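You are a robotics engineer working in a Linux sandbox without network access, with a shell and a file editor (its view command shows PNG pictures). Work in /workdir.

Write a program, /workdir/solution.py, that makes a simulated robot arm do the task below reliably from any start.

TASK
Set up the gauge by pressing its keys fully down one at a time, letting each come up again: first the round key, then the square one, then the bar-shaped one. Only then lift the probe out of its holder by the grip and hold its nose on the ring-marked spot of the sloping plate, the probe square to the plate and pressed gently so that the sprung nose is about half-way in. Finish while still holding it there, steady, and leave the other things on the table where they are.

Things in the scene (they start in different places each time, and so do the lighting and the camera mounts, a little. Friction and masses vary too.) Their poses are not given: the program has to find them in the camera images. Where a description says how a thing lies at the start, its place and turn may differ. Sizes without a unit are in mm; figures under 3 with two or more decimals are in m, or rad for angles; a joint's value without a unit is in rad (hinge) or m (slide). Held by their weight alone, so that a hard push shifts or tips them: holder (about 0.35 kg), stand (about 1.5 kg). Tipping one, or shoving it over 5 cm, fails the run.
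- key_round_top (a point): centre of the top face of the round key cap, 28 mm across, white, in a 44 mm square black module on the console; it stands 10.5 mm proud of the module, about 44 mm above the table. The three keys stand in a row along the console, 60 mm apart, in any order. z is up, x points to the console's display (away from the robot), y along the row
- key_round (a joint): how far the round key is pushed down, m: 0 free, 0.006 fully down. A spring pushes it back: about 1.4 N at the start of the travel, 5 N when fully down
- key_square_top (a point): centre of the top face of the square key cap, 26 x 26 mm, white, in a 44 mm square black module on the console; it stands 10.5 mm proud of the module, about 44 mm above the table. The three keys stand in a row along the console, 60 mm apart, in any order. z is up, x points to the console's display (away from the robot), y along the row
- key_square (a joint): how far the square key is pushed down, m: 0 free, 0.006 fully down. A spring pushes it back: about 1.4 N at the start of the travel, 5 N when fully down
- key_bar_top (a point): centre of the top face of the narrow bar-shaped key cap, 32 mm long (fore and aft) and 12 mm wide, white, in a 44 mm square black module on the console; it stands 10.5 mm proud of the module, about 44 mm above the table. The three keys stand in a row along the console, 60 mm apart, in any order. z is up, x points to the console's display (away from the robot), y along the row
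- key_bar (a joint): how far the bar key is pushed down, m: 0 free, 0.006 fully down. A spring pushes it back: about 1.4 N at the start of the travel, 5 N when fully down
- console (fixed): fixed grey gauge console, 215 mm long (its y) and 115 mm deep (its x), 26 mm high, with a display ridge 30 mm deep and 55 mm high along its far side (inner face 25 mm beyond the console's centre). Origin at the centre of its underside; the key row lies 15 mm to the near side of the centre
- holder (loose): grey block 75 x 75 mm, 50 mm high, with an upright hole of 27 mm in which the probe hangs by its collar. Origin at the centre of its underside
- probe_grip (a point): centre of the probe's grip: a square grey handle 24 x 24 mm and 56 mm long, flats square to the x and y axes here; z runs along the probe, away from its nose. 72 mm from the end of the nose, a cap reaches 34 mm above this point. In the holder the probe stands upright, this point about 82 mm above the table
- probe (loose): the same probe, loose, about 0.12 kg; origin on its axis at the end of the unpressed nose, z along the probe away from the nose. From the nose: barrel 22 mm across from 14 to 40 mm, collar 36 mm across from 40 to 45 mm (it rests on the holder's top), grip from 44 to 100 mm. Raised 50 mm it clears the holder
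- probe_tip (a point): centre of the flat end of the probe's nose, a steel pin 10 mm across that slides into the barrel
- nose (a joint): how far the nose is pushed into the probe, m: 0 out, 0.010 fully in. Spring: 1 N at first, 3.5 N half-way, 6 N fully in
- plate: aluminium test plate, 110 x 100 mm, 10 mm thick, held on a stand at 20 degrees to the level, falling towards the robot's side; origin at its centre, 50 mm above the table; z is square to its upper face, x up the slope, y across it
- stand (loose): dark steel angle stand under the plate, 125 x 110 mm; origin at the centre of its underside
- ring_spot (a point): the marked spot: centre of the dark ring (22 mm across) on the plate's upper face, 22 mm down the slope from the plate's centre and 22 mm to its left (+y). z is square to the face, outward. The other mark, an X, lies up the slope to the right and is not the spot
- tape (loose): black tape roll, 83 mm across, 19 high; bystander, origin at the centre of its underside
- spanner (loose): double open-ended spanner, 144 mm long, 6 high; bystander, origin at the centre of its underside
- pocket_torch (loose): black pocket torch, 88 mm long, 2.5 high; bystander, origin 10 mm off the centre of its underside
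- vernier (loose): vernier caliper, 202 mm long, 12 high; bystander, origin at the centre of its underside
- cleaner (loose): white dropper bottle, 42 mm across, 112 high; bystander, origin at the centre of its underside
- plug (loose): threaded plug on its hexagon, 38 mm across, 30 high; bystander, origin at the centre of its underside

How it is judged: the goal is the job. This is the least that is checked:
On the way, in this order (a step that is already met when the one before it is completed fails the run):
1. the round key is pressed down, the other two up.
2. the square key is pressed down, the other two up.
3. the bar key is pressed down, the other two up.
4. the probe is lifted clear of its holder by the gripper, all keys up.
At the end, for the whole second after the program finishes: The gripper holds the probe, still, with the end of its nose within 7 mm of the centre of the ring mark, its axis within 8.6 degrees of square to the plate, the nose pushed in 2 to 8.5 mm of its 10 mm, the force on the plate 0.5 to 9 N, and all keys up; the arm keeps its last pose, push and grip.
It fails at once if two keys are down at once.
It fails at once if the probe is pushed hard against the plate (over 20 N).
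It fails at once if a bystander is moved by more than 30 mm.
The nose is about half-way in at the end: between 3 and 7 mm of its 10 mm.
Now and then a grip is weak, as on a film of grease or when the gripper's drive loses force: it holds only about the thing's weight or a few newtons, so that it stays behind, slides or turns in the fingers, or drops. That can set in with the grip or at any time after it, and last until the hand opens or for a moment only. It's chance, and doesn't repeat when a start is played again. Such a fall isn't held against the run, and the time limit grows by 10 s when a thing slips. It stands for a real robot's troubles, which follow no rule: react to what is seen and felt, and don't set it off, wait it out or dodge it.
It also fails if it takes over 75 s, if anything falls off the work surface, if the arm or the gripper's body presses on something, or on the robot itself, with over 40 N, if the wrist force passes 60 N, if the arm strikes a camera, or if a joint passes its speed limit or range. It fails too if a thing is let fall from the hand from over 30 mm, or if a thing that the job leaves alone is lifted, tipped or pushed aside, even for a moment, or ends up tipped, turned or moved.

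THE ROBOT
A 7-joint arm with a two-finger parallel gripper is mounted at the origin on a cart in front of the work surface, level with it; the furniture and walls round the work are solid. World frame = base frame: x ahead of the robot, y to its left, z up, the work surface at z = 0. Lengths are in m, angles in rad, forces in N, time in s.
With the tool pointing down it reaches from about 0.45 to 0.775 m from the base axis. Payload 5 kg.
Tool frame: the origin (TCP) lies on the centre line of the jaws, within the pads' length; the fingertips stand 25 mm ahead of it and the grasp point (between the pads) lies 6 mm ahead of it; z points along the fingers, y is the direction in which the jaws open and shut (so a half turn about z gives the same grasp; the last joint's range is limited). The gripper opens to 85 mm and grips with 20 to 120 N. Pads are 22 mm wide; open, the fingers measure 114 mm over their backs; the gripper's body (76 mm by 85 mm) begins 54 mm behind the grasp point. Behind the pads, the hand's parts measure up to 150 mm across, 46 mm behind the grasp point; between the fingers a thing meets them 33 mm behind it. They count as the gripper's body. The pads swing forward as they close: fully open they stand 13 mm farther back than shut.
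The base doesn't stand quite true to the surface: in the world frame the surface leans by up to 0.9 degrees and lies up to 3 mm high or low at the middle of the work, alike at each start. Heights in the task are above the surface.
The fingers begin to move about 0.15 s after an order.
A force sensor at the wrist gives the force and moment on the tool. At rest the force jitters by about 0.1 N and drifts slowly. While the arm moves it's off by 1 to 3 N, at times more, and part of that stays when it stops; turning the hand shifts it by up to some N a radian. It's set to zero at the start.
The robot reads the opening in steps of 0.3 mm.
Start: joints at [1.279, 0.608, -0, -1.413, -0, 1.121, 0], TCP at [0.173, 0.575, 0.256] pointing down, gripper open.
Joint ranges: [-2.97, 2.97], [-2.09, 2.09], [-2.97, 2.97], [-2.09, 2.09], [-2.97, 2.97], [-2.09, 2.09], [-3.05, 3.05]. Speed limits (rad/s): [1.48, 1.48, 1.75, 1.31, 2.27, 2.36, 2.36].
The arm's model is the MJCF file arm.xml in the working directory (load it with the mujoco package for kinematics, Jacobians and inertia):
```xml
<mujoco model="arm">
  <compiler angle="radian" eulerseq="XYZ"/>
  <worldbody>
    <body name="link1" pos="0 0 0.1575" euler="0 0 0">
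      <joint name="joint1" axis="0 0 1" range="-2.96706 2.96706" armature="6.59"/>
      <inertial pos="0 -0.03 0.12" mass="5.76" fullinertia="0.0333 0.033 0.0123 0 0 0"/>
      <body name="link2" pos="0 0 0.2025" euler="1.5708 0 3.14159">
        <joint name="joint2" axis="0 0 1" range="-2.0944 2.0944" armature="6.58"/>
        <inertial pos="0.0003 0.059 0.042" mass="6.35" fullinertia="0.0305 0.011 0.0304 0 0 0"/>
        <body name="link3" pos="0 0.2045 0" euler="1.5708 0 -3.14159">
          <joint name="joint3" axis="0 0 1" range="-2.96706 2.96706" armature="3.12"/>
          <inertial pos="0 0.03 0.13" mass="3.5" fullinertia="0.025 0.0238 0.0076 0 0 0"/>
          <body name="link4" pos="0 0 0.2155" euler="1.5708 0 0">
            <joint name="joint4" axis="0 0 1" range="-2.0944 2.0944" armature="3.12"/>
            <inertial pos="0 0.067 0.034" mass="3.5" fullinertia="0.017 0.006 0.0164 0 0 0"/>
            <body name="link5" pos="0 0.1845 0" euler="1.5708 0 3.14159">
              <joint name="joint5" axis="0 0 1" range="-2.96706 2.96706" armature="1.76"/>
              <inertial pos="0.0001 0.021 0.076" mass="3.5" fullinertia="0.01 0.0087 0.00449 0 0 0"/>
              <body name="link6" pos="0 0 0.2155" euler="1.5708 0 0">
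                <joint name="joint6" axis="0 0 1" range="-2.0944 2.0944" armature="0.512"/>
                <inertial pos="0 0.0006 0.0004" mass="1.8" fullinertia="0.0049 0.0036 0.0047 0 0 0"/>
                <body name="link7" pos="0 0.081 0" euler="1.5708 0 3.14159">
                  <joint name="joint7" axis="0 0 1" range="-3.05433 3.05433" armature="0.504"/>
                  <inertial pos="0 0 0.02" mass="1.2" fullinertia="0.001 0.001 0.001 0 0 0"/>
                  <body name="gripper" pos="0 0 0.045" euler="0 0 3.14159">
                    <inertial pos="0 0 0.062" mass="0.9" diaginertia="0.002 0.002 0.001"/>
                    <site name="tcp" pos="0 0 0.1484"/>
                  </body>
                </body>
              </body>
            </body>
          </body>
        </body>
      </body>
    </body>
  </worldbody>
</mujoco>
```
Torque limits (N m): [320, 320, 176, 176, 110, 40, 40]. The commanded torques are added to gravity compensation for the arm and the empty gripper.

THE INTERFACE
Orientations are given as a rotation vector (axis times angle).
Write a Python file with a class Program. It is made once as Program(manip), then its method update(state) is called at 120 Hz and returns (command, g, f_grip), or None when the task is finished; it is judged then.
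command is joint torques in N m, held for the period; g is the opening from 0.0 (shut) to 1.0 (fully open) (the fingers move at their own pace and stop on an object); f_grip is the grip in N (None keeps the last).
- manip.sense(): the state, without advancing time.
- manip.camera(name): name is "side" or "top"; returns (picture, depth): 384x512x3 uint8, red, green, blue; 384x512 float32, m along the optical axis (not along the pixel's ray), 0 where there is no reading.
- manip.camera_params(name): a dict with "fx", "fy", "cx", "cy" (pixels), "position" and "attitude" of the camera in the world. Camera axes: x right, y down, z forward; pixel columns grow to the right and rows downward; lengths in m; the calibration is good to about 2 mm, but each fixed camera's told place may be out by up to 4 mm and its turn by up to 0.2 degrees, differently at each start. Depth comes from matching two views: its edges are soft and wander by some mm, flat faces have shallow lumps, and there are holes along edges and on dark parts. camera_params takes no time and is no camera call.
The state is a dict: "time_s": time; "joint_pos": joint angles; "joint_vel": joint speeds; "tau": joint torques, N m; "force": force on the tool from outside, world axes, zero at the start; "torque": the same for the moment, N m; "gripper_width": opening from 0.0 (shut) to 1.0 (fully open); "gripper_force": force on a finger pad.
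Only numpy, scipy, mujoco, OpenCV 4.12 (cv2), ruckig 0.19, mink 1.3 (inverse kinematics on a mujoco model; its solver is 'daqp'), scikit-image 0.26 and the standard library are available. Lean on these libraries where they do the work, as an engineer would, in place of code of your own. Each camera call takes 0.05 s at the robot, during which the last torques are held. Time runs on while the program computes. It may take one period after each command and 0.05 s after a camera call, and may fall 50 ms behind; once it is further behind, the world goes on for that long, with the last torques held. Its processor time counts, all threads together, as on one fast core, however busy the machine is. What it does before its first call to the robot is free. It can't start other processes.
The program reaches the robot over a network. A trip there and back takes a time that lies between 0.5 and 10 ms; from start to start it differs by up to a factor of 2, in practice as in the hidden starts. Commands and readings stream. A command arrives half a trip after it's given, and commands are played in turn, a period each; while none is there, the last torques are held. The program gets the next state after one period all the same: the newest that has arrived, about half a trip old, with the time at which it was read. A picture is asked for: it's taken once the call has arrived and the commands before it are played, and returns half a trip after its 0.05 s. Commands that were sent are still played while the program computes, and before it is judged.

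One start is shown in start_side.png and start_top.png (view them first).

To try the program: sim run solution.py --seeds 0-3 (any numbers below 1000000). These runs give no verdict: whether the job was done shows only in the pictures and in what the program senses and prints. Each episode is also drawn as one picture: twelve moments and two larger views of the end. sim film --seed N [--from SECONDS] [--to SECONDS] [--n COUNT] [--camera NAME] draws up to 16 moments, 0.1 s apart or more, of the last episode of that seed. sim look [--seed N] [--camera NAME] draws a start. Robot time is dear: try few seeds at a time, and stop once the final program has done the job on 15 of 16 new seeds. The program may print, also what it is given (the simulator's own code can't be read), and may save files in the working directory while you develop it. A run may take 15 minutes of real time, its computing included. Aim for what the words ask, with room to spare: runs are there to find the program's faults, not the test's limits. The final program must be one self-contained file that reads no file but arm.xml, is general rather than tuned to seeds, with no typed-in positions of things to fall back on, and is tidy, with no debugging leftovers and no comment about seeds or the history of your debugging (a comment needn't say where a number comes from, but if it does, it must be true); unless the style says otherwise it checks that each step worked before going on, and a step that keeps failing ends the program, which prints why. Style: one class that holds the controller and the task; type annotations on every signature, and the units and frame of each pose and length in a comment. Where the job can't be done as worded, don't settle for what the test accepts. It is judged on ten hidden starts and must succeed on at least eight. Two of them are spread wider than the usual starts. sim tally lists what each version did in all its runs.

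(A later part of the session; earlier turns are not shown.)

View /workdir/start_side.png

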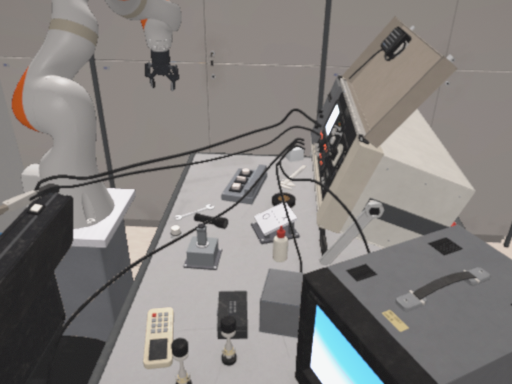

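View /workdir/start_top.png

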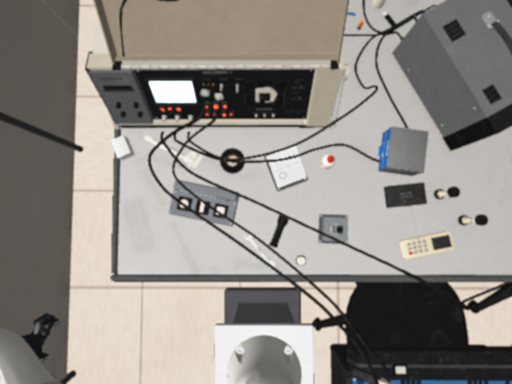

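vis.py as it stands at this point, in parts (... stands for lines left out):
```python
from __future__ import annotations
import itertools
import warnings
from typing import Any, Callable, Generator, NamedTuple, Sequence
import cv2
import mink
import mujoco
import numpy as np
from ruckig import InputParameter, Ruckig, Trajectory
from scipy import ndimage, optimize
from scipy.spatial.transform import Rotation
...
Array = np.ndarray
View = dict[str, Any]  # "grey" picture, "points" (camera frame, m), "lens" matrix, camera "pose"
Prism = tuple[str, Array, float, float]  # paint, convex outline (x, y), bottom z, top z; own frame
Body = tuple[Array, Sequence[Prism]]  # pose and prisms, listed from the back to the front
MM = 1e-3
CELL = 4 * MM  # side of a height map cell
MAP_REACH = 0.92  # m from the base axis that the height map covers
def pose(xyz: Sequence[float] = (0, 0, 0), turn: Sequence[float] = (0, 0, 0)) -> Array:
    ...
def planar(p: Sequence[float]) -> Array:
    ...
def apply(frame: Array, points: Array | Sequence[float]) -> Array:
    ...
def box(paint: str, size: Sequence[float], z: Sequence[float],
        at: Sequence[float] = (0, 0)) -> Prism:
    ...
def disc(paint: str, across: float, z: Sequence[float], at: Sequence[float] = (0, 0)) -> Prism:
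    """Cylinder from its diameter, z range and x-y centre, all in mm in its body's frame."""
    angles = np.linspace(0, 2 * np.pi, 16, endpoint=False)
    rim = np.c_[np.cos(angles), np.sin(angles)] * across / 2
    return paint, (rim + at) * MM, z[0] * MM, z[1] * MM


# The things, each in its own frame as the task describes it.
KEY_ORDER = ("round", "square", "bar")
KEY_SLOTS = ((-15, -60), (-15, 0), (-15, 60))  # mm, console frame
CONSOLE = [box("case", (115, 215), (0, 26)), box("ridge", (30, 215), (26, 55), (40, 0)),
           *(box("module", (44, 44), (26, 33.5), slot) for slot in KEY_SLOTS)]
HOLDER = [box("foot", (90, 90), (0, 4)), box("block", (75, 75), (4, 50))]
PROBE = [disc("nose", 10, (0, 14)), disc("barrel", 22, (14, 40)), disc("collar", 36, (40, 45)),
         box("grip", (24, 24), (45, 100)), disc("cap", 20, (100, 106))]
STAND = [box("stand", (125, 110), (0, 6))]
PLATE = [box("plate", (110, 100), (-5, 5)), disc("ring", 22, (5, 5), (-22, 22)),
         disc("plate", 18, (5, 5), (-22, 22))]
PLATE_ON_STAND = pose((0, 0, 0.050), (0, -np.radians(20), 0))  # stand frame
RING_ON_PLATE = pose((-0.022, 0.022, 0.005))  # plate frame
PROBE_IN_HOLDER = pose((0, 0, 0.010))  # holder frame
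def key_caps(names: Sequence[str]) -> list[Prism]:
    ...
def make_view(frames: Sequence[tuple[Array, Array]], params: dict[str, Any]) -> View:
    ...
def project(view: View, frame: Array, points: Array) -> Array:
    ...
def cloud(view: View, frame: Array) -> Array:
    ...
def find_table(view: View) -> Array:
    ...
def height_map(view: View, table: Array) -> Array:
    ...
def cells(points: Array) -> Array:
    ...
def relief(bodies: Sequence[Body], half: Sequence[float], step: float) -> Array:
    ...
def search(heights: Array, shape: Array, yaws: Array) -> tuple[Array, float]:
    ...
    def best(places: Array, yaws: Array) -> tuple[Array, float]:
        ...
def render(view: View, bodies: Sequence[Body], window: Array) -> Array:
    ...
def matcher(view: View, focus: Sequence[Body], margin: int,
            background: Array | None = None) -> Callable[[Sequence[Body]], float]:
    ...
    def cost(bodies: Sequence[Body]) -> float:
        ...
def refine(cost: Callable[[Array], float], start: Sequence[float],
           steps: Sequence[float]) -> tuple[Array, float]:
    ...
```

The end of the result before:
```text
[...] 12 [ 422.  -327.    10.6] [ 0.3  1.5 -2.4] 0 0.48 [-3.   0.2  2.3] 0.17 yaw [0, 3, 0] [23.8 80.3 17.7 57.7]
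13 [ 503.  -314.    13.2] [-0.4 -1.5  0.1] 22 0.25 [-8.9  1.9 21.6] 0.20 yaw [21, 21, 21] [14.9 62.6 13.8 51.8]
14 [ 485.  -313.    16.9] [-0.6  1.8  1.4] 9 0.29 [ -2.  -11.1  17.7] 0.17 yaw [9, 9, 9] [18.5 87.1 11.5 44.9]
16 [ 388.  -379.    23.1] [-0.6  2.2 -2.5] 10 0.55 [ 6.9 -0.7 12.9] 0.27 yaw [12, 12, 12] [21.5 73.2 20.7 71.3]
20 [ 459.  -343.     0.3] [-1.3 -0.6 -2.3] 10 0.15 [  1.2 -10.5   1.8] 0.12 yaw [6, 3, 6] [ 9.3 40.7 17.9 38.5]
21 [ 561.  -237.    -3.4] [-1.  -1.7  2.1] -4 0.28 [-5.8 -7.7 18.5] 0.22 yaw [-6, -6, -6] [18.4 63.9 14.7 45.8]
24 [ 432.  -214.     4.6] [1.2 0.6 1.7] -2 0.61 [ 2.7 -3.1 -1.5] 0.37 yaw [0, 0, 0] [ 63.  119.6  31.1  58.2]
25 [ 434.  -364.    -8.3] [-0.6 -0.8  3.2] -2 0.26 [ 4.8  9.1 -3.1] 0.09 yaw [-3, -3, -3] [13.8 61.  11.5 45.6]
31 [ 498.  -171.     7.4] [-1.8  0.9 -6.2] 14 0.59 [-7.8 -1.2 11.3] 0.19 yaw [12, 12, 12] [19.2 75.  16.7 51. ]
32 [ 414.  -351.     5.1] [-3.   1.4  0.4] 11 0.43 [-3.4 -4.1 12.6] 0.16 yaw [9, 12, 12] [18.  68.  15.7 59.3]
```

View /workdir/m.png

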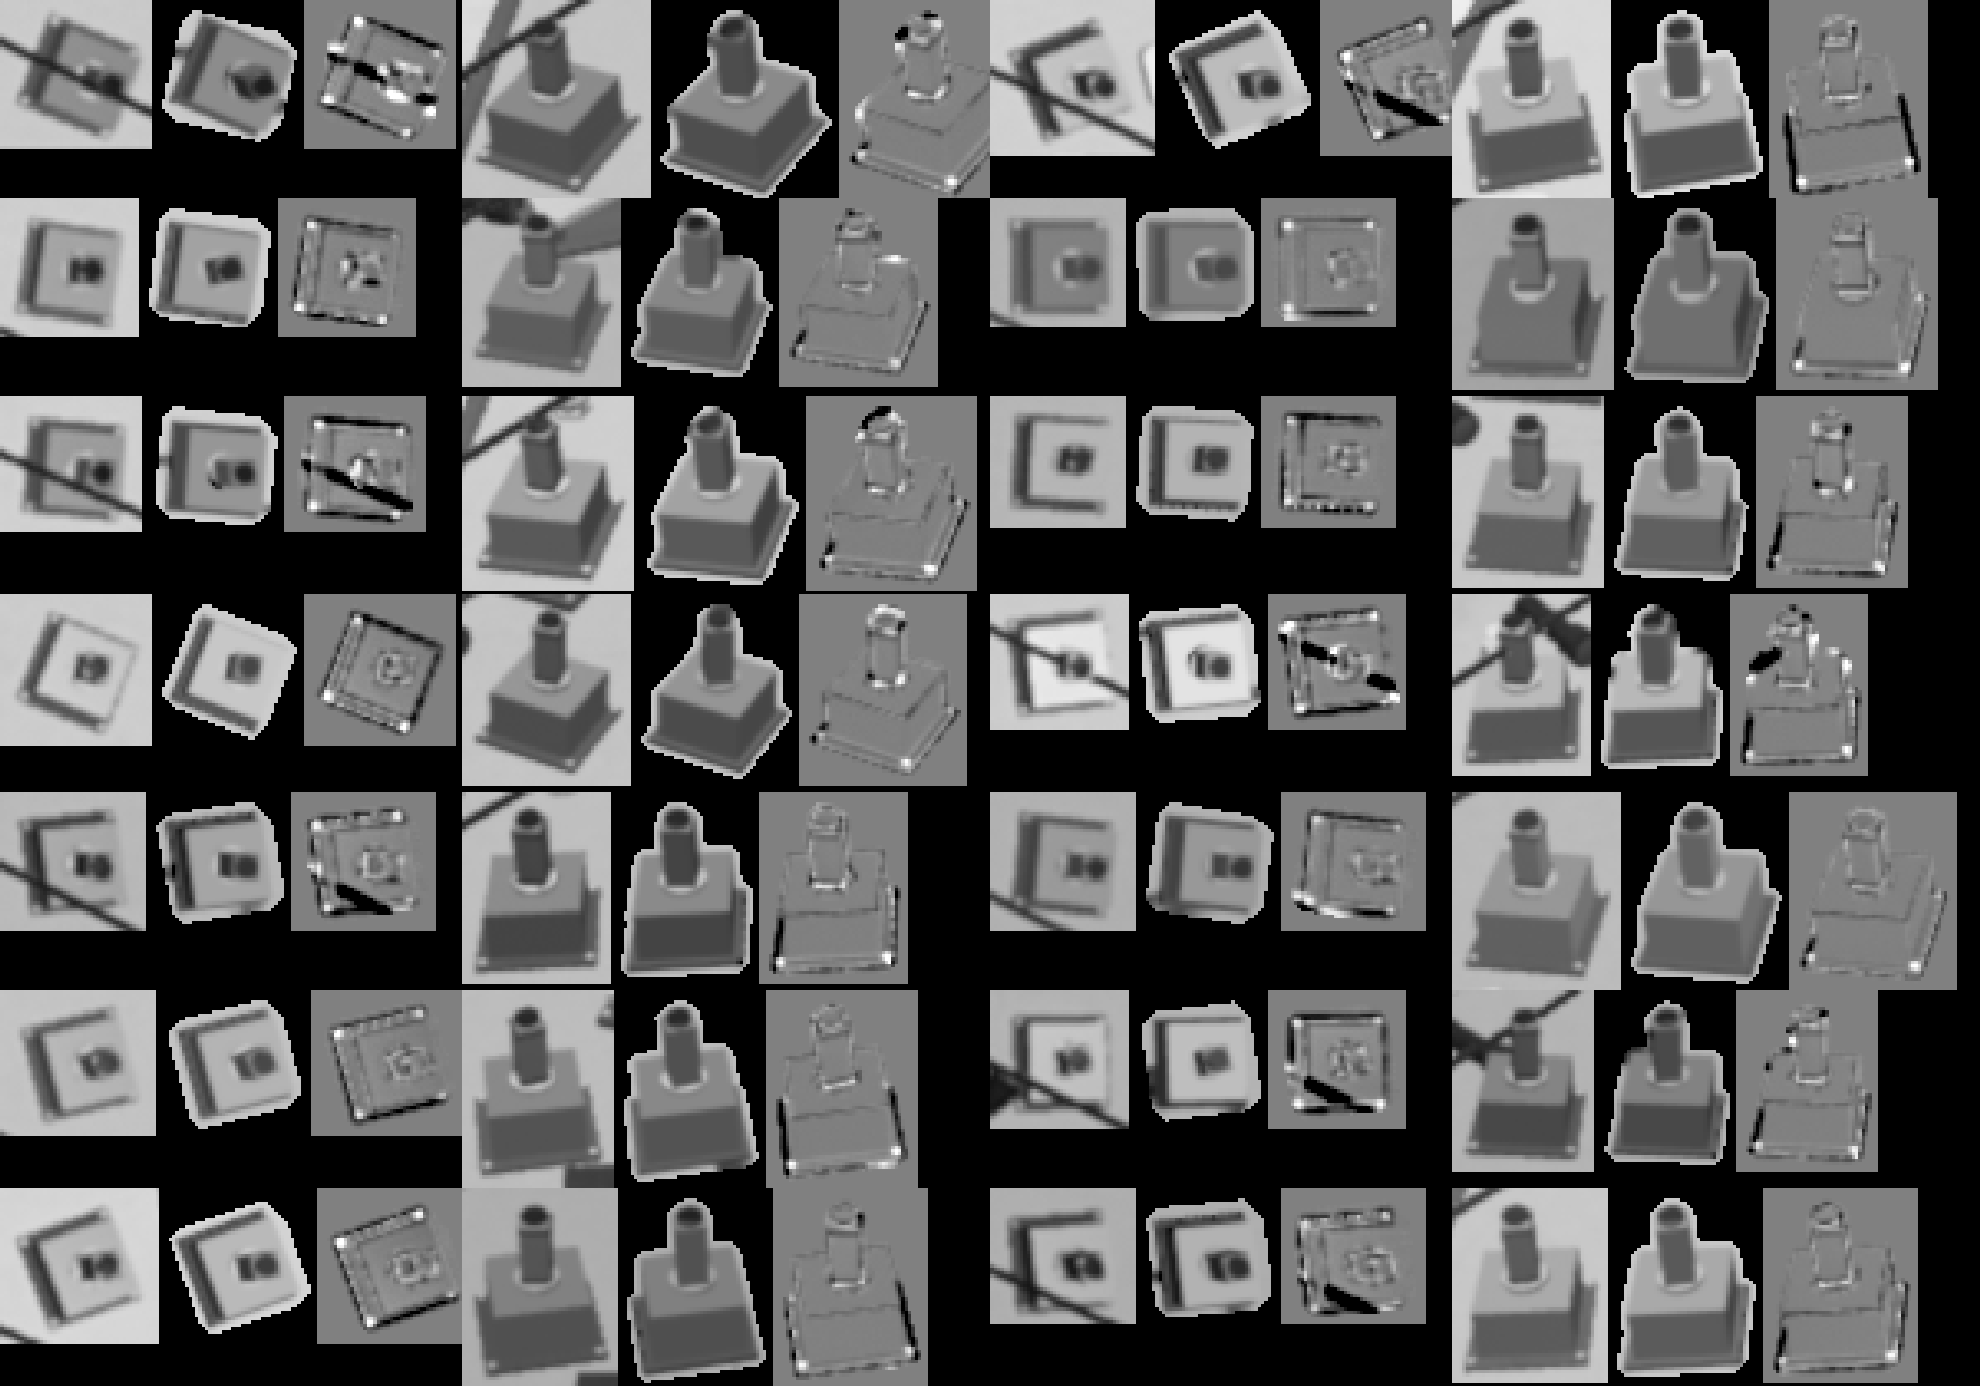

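```bash
cd /workdir; sed -i 's/box("foot", (90, 90), (0, 4))/box("foot", (95, 95), (0, 4))/' vis.py; OMP_NUM_THREADS=1 python th.py | cut -c1-110 | head -8
cat > ctl0.py <<'E'

Step = Generator[None, None, Any]
DT=1/120
TIP=0.025
def down(yaw): return pose(turn=(0,0,yaw))@pose(turn=(0,np.pi,0))
class Program:
    def __init__(self, manip):
        cv2.setNumThreads(1)
        self.manip=manip
        self.model=mujoco.MjModel.from_xml_path('arm.xml'); self.data=mujoco.MjData(self.model)
        self.ik=mink.Configuration(self.model)
        self.reach=mink.FrameTask('tcp','site',1.0,0.5)
        self.posture=mink.PostureTask(self.model,[0,0,0.02,0,0,0,0]); self.posture.set_target(np.zeros(7))
        self.limits=[mink.ConfigurationLimit(self.model,min_distance_from_limits=0.03),mink.VelocityLimit(self.model,{f'joint{i+1}':.8*v for i,v in enumerate([1.48,1.48,1.75,1.31,2.27,2.36,2.36])})]
        self.script=self.task(); self.target=None; self.open=1.0; self.grip=40.; self.integ=np.zeros(7); self.qd=np.zeros(7); self.quiet=False
        self.log=[]; self.tag=''; self.pics={}
    def update(self,st):
        self.st=st; d=self.data; d.qpos[:]=st['joint_pos']; d.qvel[:]=st['joint_vel']; mujoco.mj_forward(self.model,d)
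        self.tcp=np.eye(4); self.tcp[:3,:3]=d.site_xmat[0].reshape(3,3); self.tcp[:3,3]=d.site_xpos[0]
        if self.target is None: self.target=self.tcp.copy(); self.ik.update(d.qpos.copy()); print(self.tcp.round(3))
        try: next(self.script)
        except (StopIteration,RuntimeError) as e:
            print('end',e)
            import pickle; pickle.dump((self.log,self.pics),open('log.pkl','wb')); return None
        q=self.ik.q.copy()
        self.reach.set_target(mink.SE3.from_matrix(self.target))
        qd=mink.solve_ik(self.ik,[self.reach,self.posture],DT,'daqp',damping=1e-5,limits=self.limits); self.ik.integrate_inplace(qd,DT)
        qdd=np.clip((qd-self.qd)/DT,-10,10); self.qd=qd
        M=np.zeros((7,7)); mujoco.mj_fullM(self.model,d,M) if False else None
        w=np.array([18,18,18,18,20,24,24.])
        e=q-d.qpos
        self.integ+=DT*e*w**2*5
        acc=qdd+w**2*e+1.7*w*(qd-d.qvel)+self.integ
        tau=np.zeros(7); mujoco.mj_mulM(self.model,d,tau,acc)
        if self.quiet: tau[:]=0
        self.log.append((st['time_s'],self.tag,self.target.copy(),self.tcp.copy(),st['force'].copy(),st['torque'].copy(),st['gripper_width'],st['gripper_force'],e,tau,d.qvel.copy()))
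        return tau,self.open,self.grip
    def wait(self,t):
        for _ in range(round(t/DT)): yield
    def path(self,goal,speed):
        s=self.target.copy(); sh=goal[:3,3]-s[:3,3]; turn=Rotation.from_matrix(goal[:3,:3]@s[:3,:3].T).as_rotvec()
        L=max(np.linalg.norm(sh),np.linalg.norm(turn)*.3,1e-6)
        i=InputParameter(1); i.target_position=[L]; i.max_velocity=[speed]; i.max_acceleration=[1.]; i.max_jerk=[8.]
        tr=Trajectory(1); Ruckig(1).calculate(i,tr)
        for t in np.arange(DT,tr.duration+DT,DT):
            u=tr.at_time(min(t,tr.duration))[0][0]/L
            p=pose(s[:3,3]+u*sh,u*turn); p[:3,:3]=p[:3,:3]@s[:3,:3]; yield p
    def move(self,goal,speed=.35):
        for self.target in self.path(goal,speed): yield
    def touch(self,dirn,dist,speed,thr):
        yield from self.wait(.25); f0=self.st['force'].copy(); self.tag='touch'
        for self.target in self.path(pose(dirn*dist)@self.target,speed):
            yield
            if (f0-self.st['force'])@dirn>thr: break
        else: raise RuntimeError('no touch')
        p=self.tcp.copy(); self.tag='held'; yield from self.wait(.2); print('  touch',((self.tcp-p)[:3,3]*1e3).round(2),(self.st['force']-f0).round(1)); self.tag=''
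        return p
    def look(self,name,n):
        self.quiet=True; yield
        fr=[self.manip.camera(name) for _ in range(n)]; self.quiet=False
        return make_view(fr,self.manip.camera_params(name))
    def snap(self,name):
        yield from self.wait(.3); self.tag='snap'
        v=yield from self.look('side',2); w=yield from self.look('top',2); self.pics[name]=(v,w,self.tcp.copy())
        yield from self.wait(.1); self.tag=''
    def task(self):
        top=yield from self.look('top',5); side=yield from self.look('side',2); self.quiet=True
        T=find_table(top); I=np.eye(4); yaws=np.radians(np.arange(-60,61,12)); H=height_map(top,T)
        c,cc=search(H,relief([(I,CONSOLE+key_caps(['square']*3))],(.066,.114),.011),yaws)
        p,pc=search(H,relief([(I,STAND),(PLATE_ON_STAND,PLATE)],(.07,.07),.01),yaws)
        h,hc=search(H,relief([(I,HOLDER),(PROBE_IN_HOLDER,PROBE[2:])],(.052,.052),.0065),yaws[2:10])
        m=matcher(top,[(T@planar(c),CONSOLE[2:])],2)
        res=lambda c:sorted((m([(T@planar(c),CONSOLE+key_caps(n))]),n) for n in itertools.permutations(KEY_ORDER))
        n=res(c)[0][1]; c,f=refine(lambda q:m([(T@planar(q),CONSOLE+key_caps(n))]),c,(.002,.002,.02)); n=res(c)[0][1]
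        st=lambda q:[(T@planar(q),STAND),(T@planar(q)@PLATE_ON_STAND,PLATE)]
        m=matcher(top,st(p),3); p,pf=refine(lambda q:m(st(q)),p,(.002,.002,.02))
        ho=lambda q:[(T@planar(q),HOLDER),(T@planar([q[0],q[1],q[3]])@PROBE_IN_HOLDER,PROBE[2:])]
        m=matcher(top,ho([*h,0]),3); h,hf=refine(lambda q:m(ho(q)),[*h,0],(.002,.002,.05,.2))
        print(c,n,p,h); self.pics['start']=(side,top,T,c,p,h)
        yield; self.quiet=False
        C=T@planar(c); self.open=0.
        at=lambda x,y,z:C@pose(np.array([x,y,z])*MM+(0,0,TIP))@down(np.pi/2)
        tip=lambda P:apply(np.linalg.inv(C)@P,(0,0,TIP))*1e3
        yield from self.move(at(40,85,120)); yield from self.move(at(40,85,70))
        P=yield from self.touch(-C[:3,2],.03,.02,6); print('top',tip(P)); dz=tip(P)[2]-55; C=C@pose((0,0,dz*MM))
        out=[]
        for a,dn in (((40,136,45),(0,-1,0)),((80,90,45),(-1,0,0)),((0,97,46),(1,0,0)),((40,-136,45),(0,1,0))):
            yield from self.move(pose((0,0,C[2,3]+.07+TIP-self.target[2,3]))@self.target)
            yield from self.move(at(*a[:2],70)); yield from self.move(at(*a))
            P=yield from self.touch(C[:3,:3]@dn,.03,.02,6); print(dn,tip(P)); out.append(tip(P))
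            yield from self.move(at(*a))
        yield from self.move(at(*a[:2],70))
        off=np.array([(out[1][0]+out[2][0])/2-40,(out[0][1]+out[3][1])/2,0]); print('off',off,dz,'half',(out[1][0]-out[2][0])/2-15,(out[0][1]-out[3][1])/2-107.5)
        C=C@pose(off*MM); fix=pose(C[:3,3]-(T@planar(c))[:3,3]); T=fix@T; self.pics['fix']=fix
        for k in KEY_ORDER:
            s=KEY_SLOTS[n.index(k)]
            yield from self.move(at(*s,70)); yield from self.move(at(*s,49))
            P=yield from self.touch(-C[:3,2],.02,.015,10); print(k,tip(P))
            yield from self.move(at(*s,70))
        yield from self.move(at(*s,190)); self.open=.7
        G=T@planar([h[0],h[1],h[3]])@pose((0,0,.082+.006))@down(0)
        yield from self.move(pose((0,0,.12))@G); yield from self.move(G,.15); yield from self.wait(.2)
        self.tag='grip'; self.open=0; self.grip=60; yield from self.wait(1.2); print('width',self.st['gripper_width']*85,self.st['gripper_force'])
        self.tag='lift'; yield from self.move(pose((0,0,.1))@G,.12); yield from self.snap('lift')
        Rg=T@planar(p)@PLATE_ON_STAND@RING_ON_PLATE; over=lambda d:Rg@pose((0,0,.078+d))@down(0)
        yield from self.move(over(.09)); yield from self.move(over(.04)); yield from self.snap('far'); yield from self.move(over(.008)); yield from self.snap('near')
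        P=yield from self.touch(-Rg[:3,2],.03,.005,9); print('plate',apply(np.linalg.inv(Rg)@P,(0,0,.078))*1e3)
        self.tag='back'; yield from self.move(pose(Rg[:3,2]*.014)@self.target,.005); yield from self.wait(.4)
        P=yield from self.touch(-Rg[:3,2],.03,.005,3.5); yield from self.snap('end'); yield from self.wait(.3)
E
cat vis.py ctl0.py > dev.py; time sim run dev.py --seeds 3
```

```text
0 [ 388. -331.  -18.] [-0.3  1.6 -3.6] -1 0.38 [-2.6 -0.6 -7.7] 0.16 yaw [-21, -6, -21] [52.4 94.  27.4 61.1]
1 [ 520.  -226.    -8.3] [-3.5  0.3 -1.8] -6 0.11 [ 4.5  1.5 -6.4] 0.10 yaw [-6, -3, -6] [16.3 65.9 14.3 33.5]
2 [ 413.  -310.   -10.9] [-1.4 -1.4  3.4] 9 0.48 [-1.5  3.  -2.7] 0.17 yaw [3, -3, 3] [60.8 86.3 29.9 70.8]
3 [ 563.  -221.   -18.3] [-1.7  0.3 -4.4] -11 0.14 [ 2.8 -3.8 13.8] 0.14 yaw [-12, -6, -9] [14.2 71.2 23.9 56.
12 [ 422.  -327.    10.3] [-0.2  1.2 -2.5] -3 0.41 [-2.4  1.2  1.2] 0.10 yaw [-3, 3, -3] [23.2 77.3 18.3 58.4]
13 [ 503.  -315.    13.7] [-0.6 -0.6 -1.1] 21 0.11 [-9.   2.7 22.8] 0.11 yaw [21, 21, 21] [15.  63.4 15.6 54.1
14 [ 486.  -312.    14.6] [-1.6  0.8  3.5] 9 0.14 [ -1.8 -10.2  16.4] 0.08 yaw [9, 9, 9] [18.4 87.  10.6 44.7]
16 [ 389. -379.   22.] [-1.6  1.7 -1.4] 12 0.47 [ 7.   0.4 12.5] 0.13 yaw [12, 12, 12] [19.3 73.7 22.9 75.8]
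seed 3: ran (51.25 s, 0.92 s of it while the program computed)
  peaks (forces smoothed over 0.04 s; joint_speed as a share of its limit): {'wrist_N': 10.83, 'joint_speed': 0.86}
  printed:
    [[ 0.288  0.958 -0.     0.173]
     [ 0.958 -0.288 -0.001  0.574]
     [-0.001 -0.    -1.     0.256]
     [ 0.     0.     0.     1.   ]]
    [0.37458854 0.34362887 0.05164399] ('bar', 'square', 'round') [ 0.53024047  0.03040863 -0.37134337] [ 0.56133459 -0.22063981 -0.39405001 -0.20604796]
      touch [0.11 0.09 0.11] [ 0.3 -0.2  2.5]
    top [40.00542811 85.00054082 52.89150651]
      touch [-0.11  0.06 -0.01] [-0.8  2.3 -0.4]
    (0, -1, 0) [ 40.01948144 117.5568405   45.02949405]
      touch [ 0.2  -0.13  0.02] [ 2.6 -0.1 -0.8]
    (-1, 0, 0) [68.30440748 90.03741422 45.02684659]
      touch [-0.24  0.11 -0.07] [-2.6  0.  -0.1]
    (1, 0, 0) [13.37387677 96.94330879 45.94589544]
      touch [ 0.08 -0.1   0.01] [ 0.1 -1.6  0.1]
    (0, 1, 0) [  39.96075097 -109.25288009   44.98792413]
    off [0.83914213 4.15198021 0.        ] -2.1084934874267702 half 12.465265355235196 5.90486029375748
      touch [0.02 0.   0.11] [-1.5 -1.5  9.9]
    round [-14.98251146  60.05726639  38.23647734]
      touch [ 0.01 -0.01  0.1 ] [-1.4 -1.3  9.9]
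    square [-14.94998615   0.05954885  38.07847568]
      touch [ 0.01 -0.01  0.08] [-1.4 -1.  10.1]
    bar [-14.96134997 -59.95735314  37.93236869]
    width 23.15901639344262 59.237966537475586
      touch [0.   0.   0.03] [-1.6  1.1  8.8]
    plate [ 0.54706024 -0.20804717 -9.15655457]
      touch [-0.04 -0.01 -0.03] [-0.6  0.6  3.4]
    end 
seed 3 drawn, picture: /workdir/pics/film_15_3.png
1 run

real	3m13.202s
user	0m0.047s
sys	0m0.000s
```

View /workdir/pics/film_15_3.png

```bash
cd /workdir; python -c "import matplotlib" ; cp log.pkl log3.pkl; cat > pl.py <<'E'
import pickle,numpy as np,cv2,sys
def plot(series,t,name='p.png',W=1900,H=230):
    ims=[]
    for lab,Y in series:
        Y=np.asarray(Y,float).reshape(len(t),-1); im=np.full((H,W,3),255,np.uint8); lo,hi=Y.min(),Y.max()+1e-9
        for k in np.linspace(lo,hi,5):
            y=int(H-12-(k-lo)/(hi-lo)*(H-30)); cv2.line(im,(0,y),(W,y),(220,)*3); cv2.putText(im,'%.2f'%k,(0,y),0,.45,(0,0,0))
        for s in range(int(t[0])+1,int(t[-1])+1):
            x=int((s-t[0])/(t[-1]-t[0])*W); cv2.line(im,(x,0),(x,H),(230,)*3); cv2.putText(im,str(s),(x,H-1),0,.4,(0,0,0))
        for j in range(Y.shape[1]):
            cv2.polylines(im,[np.c_[(t-t[0])/(t[-1]-t[0])*W,H-12-(Y[:,j]-lo)/(hi-lo)*(H-30)].astype(np.int32)],False,[(0,0,255),(0,160,0),(255,0,0),(0,0,0),(200,0,200),(0,180,220),(150,150,0)][j%7])
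        cv2.putText(im,lab,(200,14),0,.6,(0,0,0)); ims.append(im)
    cv2.imwrite(name,np.vstack(ims))
if __name__=='__main__':
    L,P=pickle.load(open(sys.argv[1],'rb')); a,b=float(sys.argv[2]),float(sys.argv[3]); L=[l for l in L if a<=l[0]<=b]
    c=lambda i:np.array([l[i] for l in L]); t=c(0)
    plot([('tcp z',c(3)[:,2,3]*1e3),('err mm',((c(3)-c(2))[:,:3,3]*1e3).clip(-3,3)),('force',c(4)),('torque',c(5)),('width,gf',np.c_[c(6)*85,c(7)]),('tau',c(9))],t)
E
python pl.py log3.pkl 0 60; python -c "
import pickle,cv2,numpy as np
L,P=pickle.load(open('log3.pkl','rb'))
from vis import *
r=[]
for k in ('lift','far','near','end'):
    o=[]
    for v in P[k][:2]:
        u,w,_=project(v,P[k][2],np.array([0,0,.02])).astype(int); o.append(cv2.resize(v['grey'][w-40:w+40,u-40:u+40],None,fx=6,fy=6,interpolation=cv2.INTER_CUBIC))
    r.append(np.vstack(o))
cv2.imwrite('m.png',np.hstack(r).clip(0,255).astype(np.uint8))"
```

View /workdir/p.png

View /workdir/m.png

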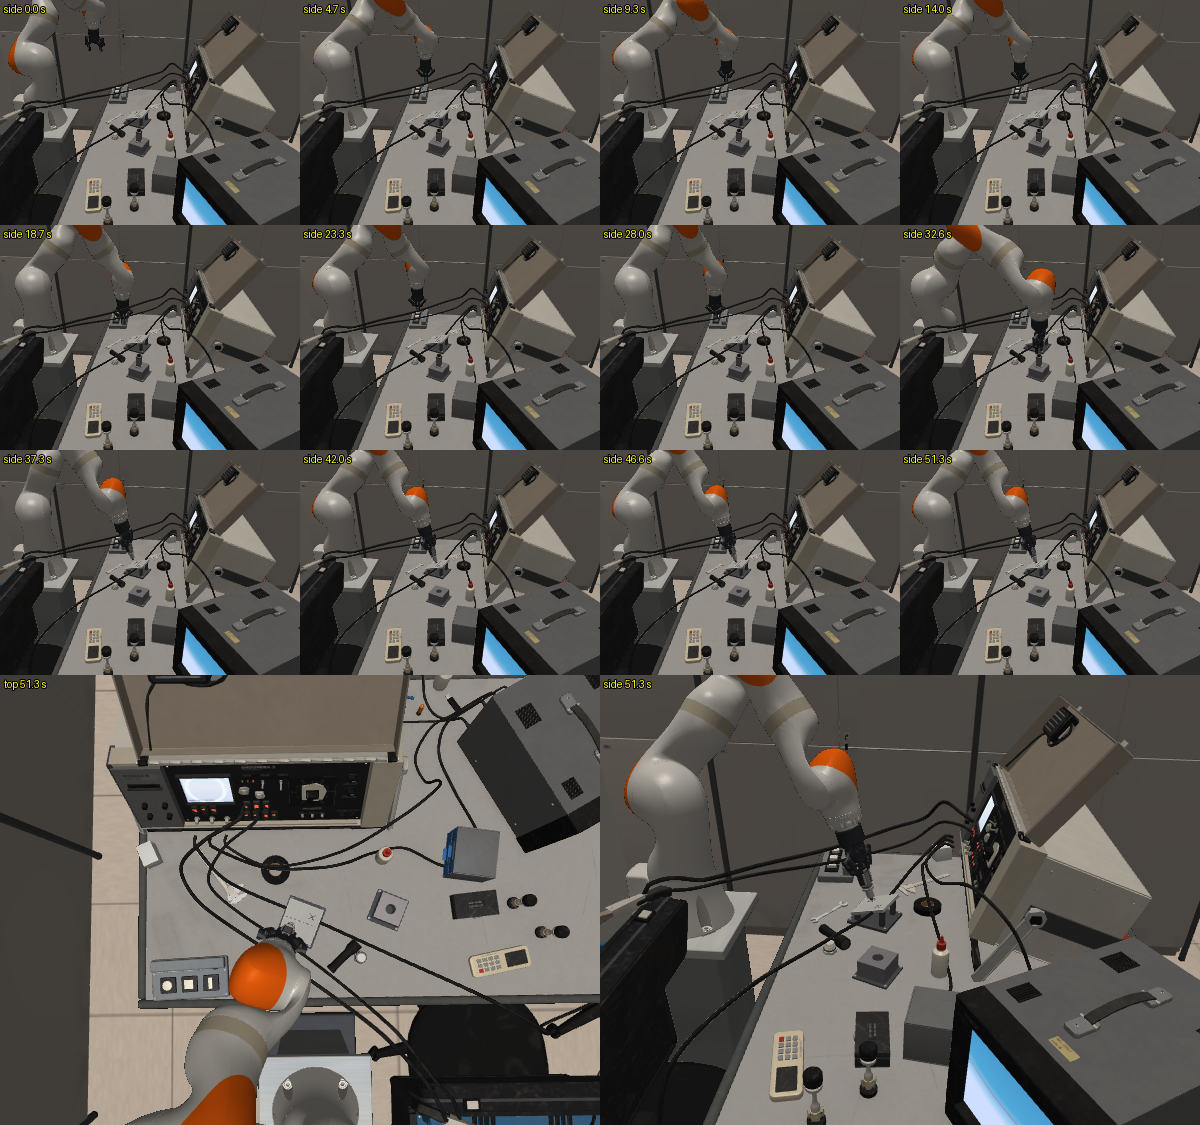

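```text
Traceback (most recent call last):
  File "<string>", line 1, in <module>
    import matplotlib
ModuleNotFoundError: No module named 'matplotlib'
```

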